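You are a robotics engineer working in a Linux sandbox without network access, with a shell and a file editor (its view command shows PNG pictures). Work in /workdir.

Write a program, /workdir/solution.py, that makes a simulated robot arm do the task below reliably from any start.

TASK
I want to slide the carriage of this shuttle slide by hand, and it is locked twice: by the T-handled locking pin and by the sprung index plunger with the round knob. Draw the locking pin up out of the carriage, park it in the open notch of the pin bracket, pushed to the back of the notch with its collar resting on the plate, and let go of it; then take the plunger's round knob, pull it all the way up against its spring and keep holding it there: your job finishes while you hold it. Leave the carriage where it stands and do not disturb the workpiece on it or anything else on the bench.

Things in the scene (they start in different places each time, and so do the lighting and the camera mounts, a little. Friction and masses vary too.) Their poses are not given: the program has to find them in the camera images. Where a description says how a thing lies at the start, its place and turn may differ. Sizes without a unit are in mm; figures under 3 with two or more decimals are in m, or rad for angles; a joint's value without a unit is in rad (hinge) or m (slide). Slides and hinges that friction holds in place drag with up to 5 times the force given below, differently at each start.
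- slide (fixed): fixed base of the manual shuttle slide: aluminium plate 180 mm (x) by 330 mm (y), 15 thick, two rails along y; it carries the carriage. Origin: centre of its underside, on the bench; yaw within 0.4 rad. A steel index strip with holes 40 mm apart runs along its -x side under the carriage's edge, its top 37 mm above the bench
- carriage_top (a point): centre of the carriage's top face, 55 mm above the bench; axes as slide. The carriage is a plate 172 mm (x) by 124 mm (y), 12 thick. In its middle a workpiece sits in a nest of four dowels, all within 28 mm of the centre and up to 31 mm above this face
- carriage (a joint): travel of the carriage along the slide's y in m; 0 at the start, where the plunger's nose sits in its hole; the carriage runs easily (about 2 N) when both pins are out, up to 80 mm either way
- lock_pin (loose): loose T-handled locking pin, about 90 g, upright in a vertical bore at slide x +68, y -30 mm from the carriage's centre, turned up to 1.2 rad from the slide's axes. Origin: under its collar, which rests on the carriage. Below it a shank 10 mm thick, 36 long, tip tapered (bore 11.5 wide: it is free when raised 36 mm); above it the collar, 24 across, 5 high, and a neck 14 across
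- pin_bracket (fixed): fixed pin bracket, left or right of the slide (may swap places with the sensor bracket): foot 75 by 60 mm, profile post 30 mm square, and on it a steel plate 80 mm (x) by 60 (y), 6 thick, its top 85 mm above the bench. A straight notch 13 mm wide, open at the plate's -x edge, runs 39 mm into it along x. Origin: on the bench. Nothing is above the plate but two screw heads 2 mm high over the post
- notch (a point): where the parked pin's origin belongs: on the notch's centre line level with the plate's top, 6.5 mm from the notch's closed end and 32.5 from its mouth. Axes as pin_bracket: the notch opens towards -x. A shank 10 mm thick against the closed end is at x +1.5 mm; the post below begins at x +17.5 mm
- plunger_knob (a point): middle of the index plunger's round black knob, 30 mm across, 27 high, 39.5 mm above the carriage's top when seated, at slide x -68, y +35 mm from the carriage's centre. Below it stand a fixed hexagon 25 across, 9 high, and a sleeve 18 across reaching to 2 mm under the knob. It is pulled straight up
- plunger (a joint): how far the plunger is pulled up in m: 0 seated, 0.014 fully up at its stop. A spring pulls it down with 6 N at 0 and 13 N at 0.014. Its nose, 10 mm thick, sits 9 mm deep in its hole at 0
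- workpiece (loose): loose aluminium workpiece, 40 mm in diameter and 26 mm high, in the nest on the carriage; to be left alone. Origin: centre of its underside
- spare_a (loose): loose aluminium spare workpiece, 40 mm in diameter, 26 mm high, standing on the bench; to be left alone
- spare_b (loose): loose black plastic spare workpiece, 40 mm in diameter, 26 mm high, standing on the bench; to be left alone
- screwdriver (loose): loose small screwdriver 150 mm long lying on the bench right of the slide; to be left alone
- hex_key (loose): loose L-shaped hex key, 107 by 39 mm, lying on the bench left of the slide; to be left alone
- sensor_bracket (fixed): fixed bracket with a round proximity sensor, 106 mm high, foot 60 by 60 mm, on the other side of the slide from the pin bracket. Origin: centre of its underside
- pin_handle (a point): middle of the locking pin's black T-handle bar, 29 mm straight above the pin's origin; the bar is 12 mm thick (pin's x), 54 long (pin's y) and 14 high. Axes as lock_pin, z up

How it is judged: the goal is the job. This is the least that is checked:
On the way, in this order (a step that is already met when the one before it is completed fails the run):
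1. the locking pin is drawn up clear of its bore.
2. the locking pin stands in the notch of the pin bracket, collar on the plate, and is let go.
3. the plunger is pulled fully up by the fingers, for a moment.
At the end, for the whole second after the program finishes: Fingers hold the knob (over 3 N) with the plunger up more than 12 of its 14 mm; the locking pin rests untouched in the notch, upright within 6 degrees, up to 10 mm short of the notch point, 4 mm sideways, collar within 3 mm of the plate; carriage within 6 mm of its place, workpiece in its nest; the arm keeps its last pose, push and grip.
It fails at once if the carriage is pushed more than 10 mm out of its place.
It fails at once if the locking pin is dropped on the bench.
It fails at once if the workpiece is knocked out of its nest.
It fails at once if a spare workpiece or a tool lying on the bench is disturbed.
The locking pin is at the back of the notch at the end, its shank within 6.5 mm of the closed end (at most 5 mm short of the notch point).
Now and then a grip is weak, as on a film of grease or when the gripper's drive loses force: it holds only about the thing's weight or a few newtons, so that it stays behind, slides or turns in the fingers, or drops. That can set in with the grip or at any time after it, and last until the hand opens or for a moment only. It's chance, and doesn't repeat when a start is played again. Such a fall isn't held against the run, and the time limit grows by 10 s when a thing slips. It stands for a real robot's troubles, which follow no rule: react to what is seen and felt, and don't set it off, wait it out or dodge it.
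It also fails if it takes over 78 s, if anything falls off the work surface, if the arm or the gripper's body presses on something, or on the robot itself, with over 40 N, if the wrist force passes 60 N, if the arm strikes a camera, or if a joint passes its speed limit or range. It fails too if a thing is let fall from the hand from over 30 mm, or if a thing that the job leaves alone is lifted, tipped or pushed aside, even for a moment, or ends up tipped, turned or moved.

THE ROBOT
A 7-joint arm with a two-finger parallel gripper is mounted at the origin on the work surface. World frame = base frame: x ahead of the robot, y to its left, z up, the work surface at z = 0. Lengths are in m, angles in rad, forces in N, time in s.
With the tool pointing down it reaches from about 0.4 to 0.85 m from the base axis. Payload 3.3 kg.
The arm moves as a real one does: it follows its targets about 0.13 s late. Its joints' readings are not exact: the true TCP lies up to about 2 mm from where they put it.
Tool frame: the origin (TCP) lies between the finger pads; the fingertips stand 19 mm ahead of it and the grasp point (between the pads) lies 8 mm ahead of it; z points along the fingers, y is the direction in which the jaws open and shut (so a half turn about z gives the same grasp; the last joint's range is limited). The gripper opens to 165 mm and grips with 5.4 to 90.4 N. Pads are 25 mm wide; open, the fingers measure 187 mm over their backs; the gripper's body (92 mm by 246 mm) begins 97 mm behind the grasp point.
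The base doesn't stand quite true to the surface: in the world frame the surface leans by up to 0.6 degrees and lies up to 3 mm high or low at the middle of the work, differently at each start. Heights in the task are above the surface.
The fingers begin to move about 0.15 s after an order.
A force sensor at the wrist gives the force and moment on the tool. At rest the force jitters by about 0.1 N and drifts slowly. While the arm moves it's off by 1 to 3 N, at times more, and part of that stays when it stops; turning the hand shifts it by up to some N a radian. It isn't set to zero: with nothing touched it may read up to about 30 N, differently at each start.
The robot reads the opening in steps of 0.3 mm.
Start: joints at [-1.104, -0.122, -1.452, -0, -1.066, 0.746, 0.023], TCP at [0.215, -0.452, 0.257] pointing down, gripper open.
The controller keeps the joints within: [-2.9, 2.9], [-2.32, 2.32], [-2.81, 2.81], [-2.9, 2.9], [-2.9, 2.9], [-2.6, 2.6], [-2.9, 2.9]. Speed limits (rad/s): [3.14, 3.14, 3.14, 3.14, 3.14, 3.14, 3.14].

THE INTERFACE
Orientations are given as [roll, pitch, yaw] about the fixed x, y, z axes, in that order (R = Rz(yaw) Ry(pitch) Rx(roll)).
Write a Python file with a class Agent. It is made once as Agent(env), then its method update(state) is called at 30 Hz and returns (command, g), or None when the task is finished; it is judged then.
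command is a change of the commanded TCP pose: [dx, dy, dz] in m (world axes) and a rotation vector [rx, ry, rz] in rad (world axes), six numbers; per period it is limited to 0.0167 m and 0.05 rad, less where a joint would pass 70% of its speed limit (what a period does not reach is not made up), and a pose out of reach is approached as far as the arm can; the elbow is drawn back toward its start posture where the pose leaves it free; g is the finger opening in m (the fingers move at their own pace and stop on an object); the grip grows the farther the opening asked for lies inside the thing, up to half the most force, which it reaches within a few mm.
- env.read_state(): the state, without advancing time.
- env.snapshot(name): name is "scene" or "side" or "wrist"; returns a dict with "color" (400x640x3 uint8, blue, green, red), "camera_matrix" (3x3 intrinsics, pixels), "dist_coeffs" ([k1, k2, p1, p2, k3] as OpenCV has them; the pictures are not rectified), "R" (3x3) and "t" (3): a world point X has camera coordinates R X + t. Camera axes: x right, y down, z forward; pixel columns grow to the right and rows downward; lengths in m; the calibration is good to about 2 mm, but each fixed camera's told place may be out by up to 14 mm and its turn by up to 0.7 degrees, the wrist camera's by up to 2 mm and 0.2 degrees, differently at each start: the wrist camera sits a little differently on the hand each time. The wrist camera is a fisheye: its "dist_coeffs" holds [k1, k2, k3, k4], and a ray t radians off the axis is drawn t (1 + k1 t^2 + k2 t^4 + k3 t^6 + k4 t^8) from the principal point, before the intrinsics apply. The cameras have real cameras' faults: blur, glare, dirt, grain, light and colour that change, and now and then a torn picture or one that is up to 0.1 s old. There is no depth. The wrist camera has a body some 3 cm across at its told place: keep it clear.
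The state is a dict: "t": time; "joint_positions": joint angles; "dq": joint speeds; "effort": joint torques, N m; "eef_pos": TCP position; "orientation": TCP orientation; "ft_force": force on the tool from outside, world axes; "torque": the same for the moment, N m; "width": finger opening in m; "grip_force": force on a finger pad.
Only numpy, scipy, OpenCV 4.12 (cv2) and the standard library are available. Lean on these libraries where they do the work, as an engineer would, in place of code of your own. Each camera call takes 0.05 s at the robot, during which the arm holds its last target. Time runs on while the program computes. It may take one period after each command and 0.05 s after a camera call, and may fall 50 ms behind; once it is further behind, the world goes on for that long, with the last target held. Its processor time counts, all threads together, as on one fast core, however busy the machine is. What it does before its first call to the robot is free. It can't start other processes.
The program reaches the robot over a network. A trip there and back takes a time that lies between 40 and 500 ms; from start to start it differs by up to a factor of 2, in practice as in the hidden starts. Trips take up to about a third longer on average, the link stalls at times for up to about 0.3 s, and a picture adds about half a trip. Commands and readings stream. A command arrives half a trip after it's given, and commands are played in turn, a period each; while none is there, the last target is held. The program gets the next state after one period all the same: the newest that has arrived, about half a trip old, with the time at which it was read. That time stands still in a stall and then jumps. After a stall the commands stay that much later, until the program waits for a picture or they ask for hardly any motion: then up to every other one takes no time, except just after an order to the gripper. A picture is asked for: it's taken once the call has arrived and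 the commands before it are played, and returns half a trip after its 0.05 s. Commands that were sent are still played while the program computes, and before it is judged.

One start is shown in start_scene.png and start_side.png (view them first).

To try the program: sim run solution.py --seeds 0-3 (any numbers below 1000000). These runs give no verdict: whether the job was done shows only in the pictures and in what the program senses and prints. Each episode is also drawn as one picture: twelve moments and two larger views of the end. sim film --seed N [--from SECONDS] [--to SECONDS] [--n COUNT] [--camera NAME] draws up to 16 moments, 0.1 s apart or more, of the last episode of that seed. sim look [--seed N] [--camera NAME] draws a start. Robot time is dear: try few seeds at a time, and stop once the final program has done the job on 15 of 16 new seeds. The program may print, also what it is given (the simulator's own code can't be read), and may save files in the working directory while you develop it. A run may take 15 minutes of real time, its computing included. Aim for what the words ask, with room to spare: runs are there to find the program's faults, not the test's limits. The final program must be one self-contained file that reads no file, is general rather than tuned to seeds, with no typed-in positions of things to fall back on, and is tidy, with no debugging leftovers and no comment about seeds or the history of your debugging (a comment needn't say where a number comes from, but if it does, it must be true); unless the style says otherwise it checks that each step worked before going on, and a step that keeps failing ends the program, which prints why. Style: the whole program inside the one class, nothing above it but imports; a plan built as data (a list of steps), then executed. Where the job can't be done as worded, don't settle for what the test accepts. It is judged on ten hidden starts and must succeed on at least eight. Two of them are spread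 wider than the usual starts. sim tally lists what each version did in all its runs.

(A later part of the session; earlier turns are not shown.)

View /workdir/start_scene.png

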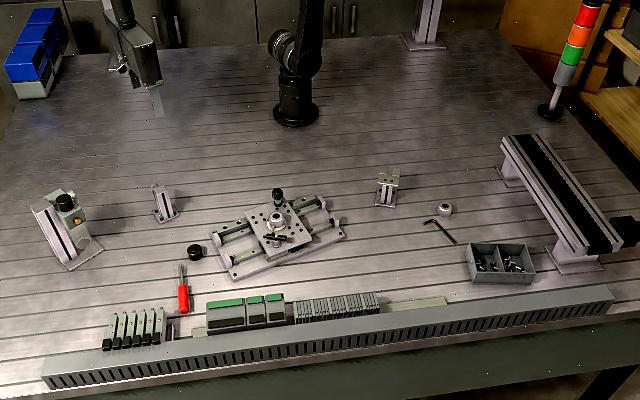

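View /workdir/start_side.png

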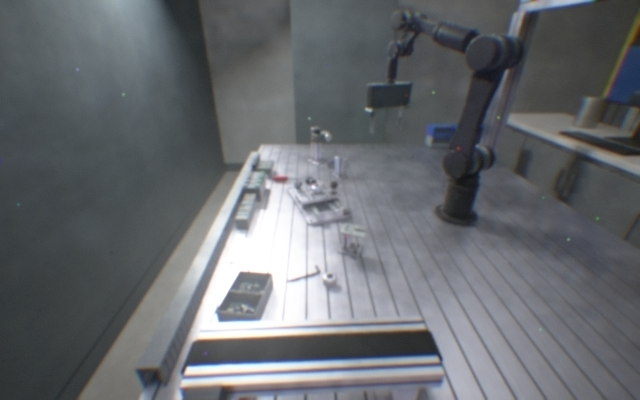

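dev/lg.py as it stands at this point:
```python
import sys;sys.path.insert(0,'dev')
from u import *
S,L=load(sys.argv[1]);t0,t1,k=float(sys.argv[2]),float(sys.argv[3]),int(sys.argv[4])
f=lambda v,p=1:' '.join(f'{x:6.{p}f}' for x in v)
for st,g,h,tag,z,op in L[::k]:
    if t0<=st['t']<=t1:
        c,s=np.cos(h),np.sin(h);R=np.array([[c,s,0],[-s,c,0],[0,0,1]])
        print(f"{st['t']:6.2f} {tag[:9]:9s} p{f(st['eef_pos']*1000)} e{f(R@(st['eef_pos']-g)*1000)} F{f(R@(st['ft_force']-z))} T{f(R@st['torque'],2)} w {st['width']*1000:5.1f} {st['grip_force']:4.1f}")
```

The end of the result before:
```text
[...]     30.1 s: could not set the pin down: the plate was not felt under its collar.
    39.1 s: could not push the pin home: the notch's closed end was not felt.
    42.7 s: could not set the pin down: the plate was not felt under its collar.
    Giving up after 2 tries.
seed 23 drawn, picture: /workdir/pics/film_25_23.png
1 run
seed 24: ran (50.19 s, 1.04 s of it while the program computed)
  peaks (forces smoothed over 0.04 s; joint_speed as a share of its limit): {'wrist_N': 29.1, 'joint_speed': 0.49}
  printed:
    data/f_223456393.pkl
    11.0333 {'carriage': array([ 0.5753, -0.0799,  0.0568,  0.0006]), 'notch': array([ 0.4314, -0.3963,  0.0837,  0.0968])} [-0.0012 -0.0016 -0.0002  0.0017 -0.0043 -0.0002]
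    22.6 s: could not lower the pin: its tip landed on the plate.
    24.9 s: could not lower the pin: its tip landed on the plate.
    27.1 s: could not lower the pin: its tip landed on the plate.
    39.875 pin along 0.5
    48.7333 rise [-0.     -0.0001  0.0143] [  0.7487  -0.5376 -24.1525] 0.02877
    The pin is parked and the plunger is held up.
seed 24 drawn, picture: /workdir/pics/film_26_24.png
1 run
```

```bash
cd /workdir; python3 dev/lg.py data/f_223396333.pkl 22.5 31.5 5; python3 dev/lg.py data/f_223456393.pkl 21.5 23.5 2; python3 dev/lg.py data/f_223307066.pkl 52.5 57 4;python3 dev/lg.py data/f_223307066.pkl 62 65 3
```

```text
 22.57 lower the p 443.4 -343.9  131.7 e  -0.2    0.3    5.7 F  -0.6    0.3    0.1 T  0.01  -0.09  -0.69 w  12.6 45.2
 22.75 push the  p 443.4 -343.9  129.1 e  -0.2    0.3    4.6 F  -0.5    0.5   -0.1 T  0.01  -0.09  -0.71 w  12.6 45.2
 22.92 push the  p 443.4 -343.9  126.6 e  -0.2    0.3    2.1 F  -0.2    0.0   -0.0 T  0.02  -0.12  -0.72 w  12.6 45.2
 23.08 push the  p 443.3 -343.9  124.7 e  -0.3    0.4    0.1 F  -0.2   -0.2   -0.1 T  0.03  -0.09  -0.69 w  12.6 45.2
 23.25 push the  p 443.5 -344.0  124.6 e  -0.4    0.2    0.1 F   0.1    0.1    0.4 T  0.02  -0.10  -0.71 w  19.7  0.0
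 23.42 push the  p 443.5 -344.0  124.6 e  -1.3    0.2    0.1 F  -0.2    0.1    0.5 T  0.04  -0.09  -0.69 w  20.0  0.0
 23.57 push the  p 443.5 -344.0  124.5 e  -2.1    0.2   -0.0 F  -0.0    0.1    0.7 T  0.02  -0.10  -0.71 w  20.0  0.0
 23.74 push the  p 443.8 -343.8  123.7 e  -2.6    0.4   -0.9 F  -0.0    0.2    0.2 T  0.02  -0.09  -0.70 w  20.0  0.0
 23.92 push the  p 444.2 -343.5  122.9 e  -3.1    0.8   -1.7 F   0.1   -0.0    0.4 T  0.02  -0.10  -0.69 w  20.0  0.0
 24.08 push the  p 445.5 -343.9  123.6 e  -2.6    0.5   -0.9 F  -0.2   -0.5    0.7 T  0.02  -0.11  -0.71 w  20.0  0.0
 24.25 push the  p 446.6 -344.2  124.2 e  -2.3    0.4   -0.4 F  -0.0    0.1    0.5 T  0.02  -0.09  -0.71 w  20.0  0.0
 24.40 push the  p 447.5 -344.4  124.4 e  -2.3    0.3   -0.2 F   0.2    0.0    0.4 T  0.02  -0.09  -0.70 w  20.0  0.0
 24.58 push the  p 448.4 -344.5  124.4 e  -2.1    0.3   -0.1 F  -0.3   -0.0    0.3 T  0.01  -0.10  -0.69 w  20.0  0.0
 24.75 push the  p 449.2 -344.6  124.5 e  -2.1    0.3   -0.1 F  -0.3    0.0    0.3 T  0.01  -0.11  -0.72 w  20.0  0.0
 24.91 push the  p 450.0 -344.7  124.5 e  -2.2    0.3   -0.1 F  -0.2   -0.1    0.1 T  0.04  -0.10  -0.71 w  20.0  0.0
 25.08 push the  p 450.9 -344.8  124.5 e  -2.1    0.3   -0.1 F  -0.1   -0.2    0.7 T  0.02  -0.09  -0.71 w  20.0  0.0
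 25.25 push the  p 451.7 -344.9  124.5 e  -2.1    0.3   -0.1 F  -0.0   -0.4    0.1 T  0.01  -0.09  -0.70 w  20.0  0.0
 25.42 push the  p 452.6 -345.0  124.5 e  -2.1    0.3   -0.1 F  -0.1    0.1    0.3 T  0.01  -0.09  -0.69 w  20.0  0.0
 25.58 push the  p 453.4 -345.1  124.5 e  -2.1    0.3   -0.1 F  -0.3   -0.0    0.3 T  0.01  -0.10  -0.71 w  20.0  0.0
 25.75 push the  p 454.2 -345.2  124.5 e  -2.1    0.3   -0.1 F  -0.6    0.1    0.5 T  0.00  -0.08  -0.70 w  20.0  0.0
 25.92 push the  p 455.0 -345.3  124.5 e  -2.1    0.3   -0.1 F  -0.2    0.1    0.1 T  0.01  -0.10  -0.72 w  20.0  0.0
 26.08 push the  p 455.9 -345.4  124.5 e  -2.1    0.3   -0.1 F  -0.5   -0.3    0.4 T  0.01  -0.08  -0.71 w  20.0  0.0
 26.24 push the  p 456.7 -345.5  124.5 e  -2.2    0.3   -0.1 F  -0.2    0.1    0.3 T  0.02  -0.10  -0.71 w  20.0  0.0
 26.42 push the  p 457.5 -345.6  124.5 e  -2.1    0.3   -0.1 F  -0.3    0.1    0.3 T  0.02  -0.10  -0.72 w  20.0  0.0
 26.58 push the  p 458.4 -345.7  124.5 e  -2.1    0.3   -0.1 F  -0.4   -0.2    0.4 T  0.03  -0.10  -0.71 w  20.0  0.0
 26.75 set the p p 459.2 -345.8  124.5 e  -1.3    0.3    0.8 F  -0.4    0.0    0.3 T  0.01  -0.09  -0.72 w  20.0  0.0
 26.92 set the p p 460.0 -345.9  124.4 e  -0.5    0.3    1.6 F  -0.1    0.1    0.5 T  0.03  -0.11  -0.71 w  20.0  0.0
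 27.08 set the p p 460.2 -345.9  124.1 e  -0.2    0.3    2.0 F  -0.3    0.4    0.4 T  0.04  -0.09  -0.71 w  20.0  0.0
 27.25 set the p p 460.4 -346.1  123.9 e  -0.0    0.2    2.7 F  -0.4    0.1    0.3 T  0.02  -0.10  -0.72 w  20.0  0.0
 27.41 set the p p 461.1 -346.5  123.7 e   0.7   -0.2    3.3 F  -0.5    0.1    0.6 T  0.02  -0.10  -0.69 w  20.0  0.0
 27.58 set the p p 460.8 -346.3  122.3 e   0.3   -0.0    2.7 F  -0.3   -0.1    0.1 T  0.02  -0.10  -0.70 w  20.0  0.0
 27.73 set the p p 460.5 -346.1  121.1 e   0.0    0.2    2.3 F  -0.2    0.3    0.6 T  0.03  -0.10  -0.71 w  20.0  0.0
 27.91 set the p p 460.3 -346.0  119.9 e  -0.2    0.3    2.0 F  -0.4    0.3    0.1 T  0.01  -0.09  -0.70 w  20.0  0.0
 28.07 set the p p 460.3 -345.9  119.0 e  -0.2    0.3    1.9 F  -0.0   -0.2    0.2 T  0.01  -0.08  -0.70 w  20.0  0.0
 28.25 set the p p 460.3 -345.9  118.1 e  -0.2    0.3    1.8 F  -0.3    0.1    0.4 T  0.01  -0.10  -0.68 w  20.0  0.0
 28.41 set the p p 460.2 -345.9  117.3 e  -0.2    0.3    1.9 F  -0.1    0.0    0.3 T  0.02  -0.10  -0.71 w  20.0  0.0
 28.57 set the p p 460.2 -345.9  116.5 e  -0.2    0.3    1.9 F  -0.2   -0.3    0.4 T  0.01  -0.11  -0.69 w  20.0  0.0
 28.75 set the p p 460.2 -345.9  115.6 e  -0.2    0.3    1.8 F  -0.1   -0.1    0.4 T  0.01  -0.09  -0.70 w  20.0  0.0
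 28.91 set the p p 460.2 -345.9  114.8 e  -0.2    0.3    1.9 F  -0.6   -0.3    0.4 T  0.03  -0.08  -0.70 w  20.0  0.0
 29.08 set the p p 460.2 -345.9  114.0 e  -0.2    0.3    1.8 F  -0.2    0.3    0.1 T  0.01  -0.10  -0.70 w  20.0  0.0
 29.25 set the p p 460.2 -346.0  113.1 e  -0.3    0.3    1.8 F  -0.2    0.1    0.3 T  0.01  -0.10  -0.70 w  20.0  0.0
 29.41 set the p p 460.2 -346.0  112.4 e  -0.2    0.2    1.9 F  -0.4    0.2    1.0 T  0.01  -0.08  -0.71 w  20.0  0.2
 29.57 set the p p 460.4 -346.0  111.7 e  -0.1    0.2    2.1 F   0.1    0.2    1.2 T  0.04  -0.15  -0.70 w  20.0  0.3
 29.73 set the p p 460.5 -346.0  111.0 e   0.0    0.2    2.1 F   0.5    0.1    1.3 T  0.01  -0.17  -0.72 w  20.0  0.5
 29.91 set the p p 460.6 -346.0  110.1 e   0.1    0.3    2.1 F   0.1   -0.2    1.6 T -0.01  -0.19  -0.69 w  20.0  0.5
 30.08 carry the p 460.5 -345.9  109.3 e   0.5    0.3   -0.8 F  -0.1    0.3    4.6 T  0.02  -0.10  -0.71 w  20.0  2.3
 30.25 carry the p 460.4 -345.9  109.3 e   6.2    0.4  -26.2 F  -0.3    0.4    7.7 T -0.01  -0.09  -0.71 w  20.0  3.5
 30.42 carry the p 460.4 -345.9  109.3 e  13.6    0.4  -59.9 F  -0.2   -0.0    5.7 T -0.02  -0.08  -0.72 w  20.0  2.5
 30.58 carry the p 453.9 -343.8  122.6 e  10.2    1.7  -62.0 F  -0.5    0.5   -1.7 T  0.05  -0.10  -0.71 w  10.7 91.3
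 30.75 carry the p 448.9 -344.4  158.0 e   5.4    0.4  -26.5 F   0.3   -0.6   -0.1 T -0.00  -0.13  -0.69 w  10.7 92.4
 30.92 carry the p 444.5 -344.5  181.4 e   0.9   -0.2   -3.1 F  -1.1   -0.1    1.1 T  0.02  -0.10  -0.71 w  10.7 92.4
 31.07 carry the p 442.8 -343.8  184.0 e  -0.8    0.3   -0.5 F   0.2   -0.1   -0.6 T -0.01  -0.07  -0.70 w  10.7 92.4
 31.25 lower the p 443.5 -344.2  184.1 e  -0.1    0.1    0.6 F   0.2    0.0   -0.1 T  0.02  -0.11  -0.67 w  10.7 92.4
 31.41 lower the p 443.4 -344.0  184.3 e  -0.2    0.2    3.3 F   0.3   -0.1    0.2 T -0.00  -0.13  -0.70 w  10.7 92.4
 21.51 lower the p 423.9 -393.1  157.5 e  -0.2   -0.6    3.9 F  -0.0   -0.0    0.2 T -0.03  -0.12  -0.11 w  12.9 45.2
 21.57 lower the p 424.0 -393.1  157.1 e  -0.1   -0.6    4.4 F   0.2   -0.0    0.1 T -0.03  -0.12  -0.10 w  12.9 45.2
 21.64 lower the p 423.9 -393.1  156.5 e  -0.2   -0.5    4.8 F  -0.1   -0.1   -0.6 T -0.04  -0.13  -0.11 w  12.9 45.2
 21.70 lower the p 423.9 -393.0  156.2 e  -0.2   -0.5    5.5 F  -0.3   -0.0   -0.1 T -0.03  -0.14  -0.12 w  12.9 45.2
 21.77 lower the p 424.0 -393.1  155.5 e  -0.1   -0.6    5.8 F  -0.3    0.1   -0.0 T -0.04  -0.13  -0.10 w  12.9 45.2
 21.84 lower the p 423.9 -393.1  154.6 e  -0.1   -0.6    5.9 F  -0.0    0.1   -0.2 T -0.04  -0.11  -0.12 w  12.9 45.2
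 21.91 lower the p 423.9 -393.1  153.6 e  -0.2   -0.5    6.0 F  -0.2   -0.1    0.0 T -0.02  -0.14  -0.09 w  12.9 45.2
 21.98 lower the p 423.9 -393.1  152.6 e  -0.2   -0.5    5.9 F  -0.0   -0.1    0.1 T -0.03  -0.14  -0.10 w  12.9 45.2
 22.04 lower the p 423.9 -393.1  151.6 e  -0.2   -0.5    5.9 F   0.2   -0.1    0.2 T -0.05  -0.13  -0.08 w  12.9 45.2
 22.11 lower the p 423.9 -393.1  150.6 e  -0.2   -0.5    5.9 F   0.0   -0.2   -0.0 T -0.03  -0.14  -0.12 w  12.9 45.2
 22.18 lower the p 423.9 -393.1  149.6 e  -0.2   -0.5    5.9 F   0.1    0.3    0.1 T -0.05  -0.14  -0.10 w  12.9 45.2
 22.24 lower the p 423.9 -393.1  148.6 e  -0.2   -0.5    6.0 F  -0.1    0.2    0.3 T -0.04  -0.13  -0.10 w  12.9 45.2
 22.31 lower the p 423.9 -393.1  147.7 e  -0.2   -0.6    6.1 F  -0.1    0.1    2.7 T  0.01  -0.10  -0.12 w  12.9 45.2
 22.38 lower the p 424.1 -393.3  147.4 e   0.0   -0.8    0.0 F  -0.3    1.0    5.8 T  0.16  -0.05  -0.12 w  12.9 45.2
 22.43 lower the p 424.3 -393.5  146.8 e   0.2   -1.0   -2.8 F  -0.4    0.4    1.4 T -0.15  -0.11  -0.09 w  12.9 45.2
 22.50 lower the p 425.3 -394.7  145.0 e   1.1   -2.3   -9.7 F   0.4   -1.2    0.4 T -0.36  -0.22  -0.11 w  12.9 45.2
 22.57 lower the p 425.0 -394.7  143.6 e   0.7   -2.3  -15.2 F   0.2   -1.3   -0.2 T -0.50  -0.17  -0.10 w  12.9 45.2
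 22.64 carry the p 424.4 -394.9  142.6 e   0.7   -2.4  -16.9 F   0.3   -1.1    0.1 T -0.49  -0.19  -0.10 w  12.9 45.2
 22.70 carry the p 423.7 -395.1  142.4 e   3.9   -2.6  -17.6 F   0.7   -1.0    0.1 T -0.34  -0.20  -0.12 w  12.9 45.2
 22.77 carry the p 422.3 -395.2  143.7 e   6.5   -2.5  -16.9 F  -0.9   -2.2   -1.3 T -0.66  -0.04  -0.11 w  12.9 45.2
 22.84 carry the p 421.9 -394.5  146.9 e   6.7   -1.7  -13.8 F  -0.5   -0.2   -0.8 T -0.11  -0.11  -0.11 w  12.9 45.2
 22.91 carry the p 420.9 -392.9  151.2 e   5.9   -0.1   -9.4 F  -0.3   -0.9    0.0 T -0.05  -0.12  -0.12 w  12.9 45.2
 22.98 carry the p 421.5 -392.2  155.0 e   6.5    0.5   -5.7 F   0.0    0.1    0.8 T -0.05  -0.13  -0.11 w  12.9 45.2
 23.02 carry the p 422.9 -392.2  156.7 e   7.9    0.4   -3.9 F  -0.2    0.2   -0.2 T -0.08  -0.10  -0.11 w  12.9 45.2
 23.11 carry the p 421.3 -392.8  160.1 e   6.3    0.0   -0.6 F   0.2    0.0    0.6 T -0.05  -0.11  -0.09 w  12.9 45.2
 23.18 carry the p 418.7 -393.0  161.7 e   3.7   -0.0    1.0 F  -0.1    0.4    0.4 T -0.07  -0.11  -0.10 w  12.9 45.2
 23.24 carry the p 416.4 -392.6  161.9 e   1.4    0.6    1.3 F  -0.8    0.7   -0.0 T  0.03  -0.03  -0.10 w  12.9 45.2
 23.30 carry the p 415.6 -392.8  161.7 e   0.6    0.5    1.0 F   0.1    0.1   -0.1 T -0.04  -0.10  -0.11 w  12.9 45.2
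 23.38 carry the p 415.4 -392.9  161.4 e   0.4    0.4    0.7 F  -0.2   -0.1   -0.0 T -0.06  -0.12  -0.12 w  12.9 45.2
 23.44 lower the p 415.4 -393.0  161.1 e   0.4    0.3    1.0 F   0.0   -0.1   -0.1 T -0.04  -0.13  -0.11 w  12.9 45.2
 52.56 pull the  p 440.5   41.5  119.7 e  -0.0    0.3   -1.2 F  -0.2   -0.2    0.1 T  0.35  -0.41   0.15 w  30.4  0.0
 52.69 pull the  p 440.5   41.5  120.0 e  -0.0    0.3   -1.3 F  -0.1   -0.0    0.4 T  0.36  -0.41   0.13 w  30.4  0.0
 52.83 pull the  p 440.5   41.5  120.3 e  -0.1    0.3   -1.3 F   0.1   -0.2    0.2 T  0.36  -0.41   0.16 w  30.4  0.0
 52.96 pull the  p 440.4   41.5  120.6 e  -0.1    0.3   -1.4 F   0.1   -0.3    0.1 T  0.34  -0.42   0.15 w  30.4  0.0
 53.09 pull the  p 440.4   41.5  121.0 e  -0.1    0.3   -1.5 F   0.0    0.0    0.1 T  0.35  -0.43   0.14 w  30.4  0.0
 53.23 pull the  p 440.4   41.5  121.4 e  -0.1    0.3   -1.5 F  -0.1   -0.1    0.1 T  0.35  -0.42   0.14 w  30.4  0.0
 53.36 pull the  p 440.5   41.5  122.0 e  -0.1    0.3   -1.3 F  -0.0   -0.1    0.3 T  0.35  -0.42   0.15 w  30.4  0.0
 53.49 pull the  p 440.5   41.5  122.5 e  -0.0    0.3   -1.1 F   0.0   -0.1    0.3 T  0.34  -0.43   0.13 w  30.4  0.0
 53.63 pull the  p 440.5   41.5  123.0 e   0.0    0.3   -1.0 F   0.2   -0.1    0.2 T  0.35  -0.40   0.13 w  30.4  0.0
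 53.75 pull the  p 440.5   41.5  123.4 e   0.0    0.3   -1.0 F   0.4   -0.1    0.0 T  0.36  -0.42   0.15 w  30.4  0.0
 53.89 pull the  p 440.5   41.5  123.9 e   0.0    0.3   -1.0 F   0.1   -0.2    0.1 T  0.36  -0.43   0.14 w  30.4  0.0
 54.03 pull the  p 440.5   41.5  124.3 e   0.0    0.3   -1.0 F  -0.0   -0.5    0.1 T  0.37  -0.43   0.15 w  30.4  0.0
 54.16 pull the  p 440.5   41.5  124.7 e   0.0    0.3   -1.0 F   0.2   -0.1   -0.1 T  0.36  -0.41   0.17 w  30.4  0.0
 54.30 pull the  p 440.5   41.5  125.1 e   0.0    0.3   -1.0 F   0.3   -0.0   -0.1 T  0.36  -0.39   0.13 w  30.4  0.0
 54.42 pull the  p 440.5   41.5  125.5 e   0.0    0.3   -1.0 F   0.3   -0.5   -0.2 T  0.34  -0.43   0.14 w  30.4  0.0
 54.57 pull the  p 440.5   41.5  125.9 e   0.0    0.3   -1.0 F  -0.2   -0.1   -0.3 T  0.36  -0.42   0.15 w  30.4  0.0
 54.69 pull the  p 440.5   41.5  126.3 e   0.0    0.3   -1.0 F  -0.2   -0.0   -0.0 T  0.35  -0.42   0.15 w  30.4  0.0
 54.83 pull the  p 440.5   41.5  126.7 e   0.0    0.3   -1.0 F   0.4   -0.3   -0.1 T  0.35  -0.40   0.12 w  30.4  0.0
 54.97 pull the  p 440.5   41.5  127.1 e   0.0    0.3   -1.0 F   0.2   -0.2   -0.1 T  0.34  -0.44   0.13 w  30.4  0.0
 55.10 pull the  p 440.5   41.5  127.5 e   0.0    0.3   -1.0 F   0.1   -0.3    0.0 T  0.34  -0.43   0.14 w  30.4  0.0
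 55.23 pull the  p 440.5   41.5  127.9 e   0.0    0.3   -1.0 F   0.1    0.0    0.3 T  0.37  -0.45   0.12 w  30.4  0.0
 55.37 pull the  p 440.5   41.5  128.3 e   0.0    0.3   -1.0 F   0.3    0.3   -0.1 T  0.36  -0.43   0.14 w  30.4  0.0
 55.50 pull the  p 440.5   41.5  128.7 e   0.0    0.3   -1.0 F   0.0   -0.0    0.1 T  0.35  -0.41   0.14 w  30.4  0.0
 55.62 pull the  p 440.5   41.5  129.1 e   0.0    0.3   -1.0 F   0.2   -0.0    0.2 T  0.36  -0.40   0.15 w  30.4  0.0
 55.77 grip the  p 440.5   41.5  129.5 e   0.0    0.3   -0.6 F   0.2    0.3    0.0 T  0.36  -0.42   0.14 w  30.4  0.0
 55.90 grip the  p 440.5   41.5  129.9 e   0.0    0.3   -0.2 F   0.1    0.1    0.2 T  0.34  -0.42   0.14 w  30.4  0.0
 56.02 grip the  p 440.5   41.5  130.1 e   0.0    0.3   -0.0 F   0.4    0.0    0.1 T  0.37  -0.43   0.15 w  33.4  0.0
 56.17 grip the  p 440.5   41.5  130.1 e   0.0    0.3   -2.4 F   0.3   -0.1   -0.1 T  0.35  -0.44   0.14 w  54.0  0.0
 56.30 grip the  p 440.5   41.5  130.1 e   0.0    0.3  -16.3 F   0.4   -0.2    0.1 T  0.35  -0.42   0.13 w  55.9  0.0
 56.43 grip the  p 440.2   41.5  130.8 e  -0.3    0.4  -24.2 F  -0.1   -0.1   -0.5 T  0.35  -0.43   0.15 w  55.9  0.0
 56.57 grip the  p 440.1   41.5  139.7 e   0.1   -0.2  -10.1 F  -0.7   -1.0    0.3 T  0.36  -0.41   0.14 w  55.9  0.0
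 56.69 grip the  p 441.2   41.5  151.3 e   1.3   -0.5    3.3 F  -0.2   -0.0    0.0 T  0.35  -0.43   0.14 w  55.9  0.0
 56.83 grip the  p 441.3   41.5  153.7 e   1.4   -0.5    5.6 F   0.2   -0.1    0.9 T  0.35  -0.43   0.12 w  55.9  0.0
 56.96 grip the  p 440.1   41.5  150.7 e   0.2   -0.4    2.6 F  -0.7   -0.2    0.2 T  0.34  -0.38   0.13 w  55.9  0.0
 62.02 pull the  p 439.9   41.9  115.1 e  -0.4    0.8   -1.2 F   1.5   -0.7  -12.7 T  0.25  -0.78   0.14 w  28.8 45.0
 62.13 pull the  p 439.9   41.9  115.5 e  -0.4    0.8   -1.2 F   1.2   -0.2  -13.1 T  0.31  -0.73   0.14 w  28.8 45.0
 62.23 pull the  p 439.9   41.9  115.7 e  -0.4    0.8   -1.2 F   0.8    0.1  -13.2 T  0.35  -0.71   0.12 w  28.8 45.0
 62.33 pull the  p 439.9   41.9  116.1 e  -0.4    0.8   -1.2 F   0.9    0.1  -13.1 T  0.41  -0.65   0.15 w  28.8 45.0
 62.43 pull the  p 440.0   41.9  116.4 e  -0.4    0.8   -1.2 F   0.6    0.2  -13.4 T  0.42  -0.64   0.14 w  28.8 45.0
 62.52 pull the  p 440.0   41.9  116.6 e  -0.4    0.8   -1.2 F   0.3    0.4  -13.8 T  0.43  -0.60   0.14 w  28.8 45.0
 62.62 pull the  p 440.0   41.9  116.9 e  -0.4    0.8   -1.2 F   0.6    0.3  -14.0 T  0.42  -0.57   0.14 w  28.8 45.0
 62.73 pull the  p 440.0   41.9  117.2 e  -0.4    0.8   -1.2 F   0.4    0.0  -14.8 T  0.44  -0.56   0.14 w  28.8 45.0
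 62.83 pull the  p 440.0   41.9  117.3 e  -0.4    0.8   -1.5 F   0.8    0.2  -16.7 T  0.43  -0.67   0.14 w  28.8 45.0
 62.93 pull the  p 440.0   41.9  117.3 e  -0.4    0.8   -0.5 F   1.3    0.2  -19.2 T  0.45  -0.78   0.14 w  28.8 45.0
 63.03 pull the  p 439.9   41.9  117.3 e  -0.4    0.8   -0.5 F   1.5    0.0  -21.8 T  0.44  -0.89   0.14 w  28.8 44.9
 63.12 pull the  p 439.9   41.9  117.3 e  -0.4    0.8   -0.4 F   2.0    0.3  -24.3 T  0.47  -1.01   0.14 w  28.8 44.9
 63.23 pull the  p 439.9   41.9  117.3 e  -0.4    0.8   -0.4 F   2.5    0.2  -24.3 T  0.46  -0.99   0.15 w  28.8 44.9
 63.33 pull the  p 439.9   41.9  117.3 e  -0.4    0.8   -0.4 F   2.1    0.2  -24.5 T  0.48  -1.02   0.14 w  28.8 44.9
 63.43 pull the  p 439.9   41.9  117.3 e  -0.4    0.8   -0.4 F   2.1    0.1  -24.5 T  0.49  -1.02   0.13 w  28.8 44.9
 63.53 pull the  p 439.9   41.9  117.3 e  -0.4    0.8   -0.4 F   2.0    0.3  -24.6 T  0.47  -1.01   0.12 w  28.8 44.9
 63.62 pull the  p 439.9   41.9  117.3 e  -0.4    0.8   -0.4 F   2.3    0.3  -24.3 T  0.49  -1.01   0.14 w  28.8 44.9
 63.72 pull the  p 439.9   41.9  117.3 e  -0.4    0.8   -0.4 F   2.1    0.2  -24.5 T  0.47  -0.98   0.13 w  28.8 44.9
```

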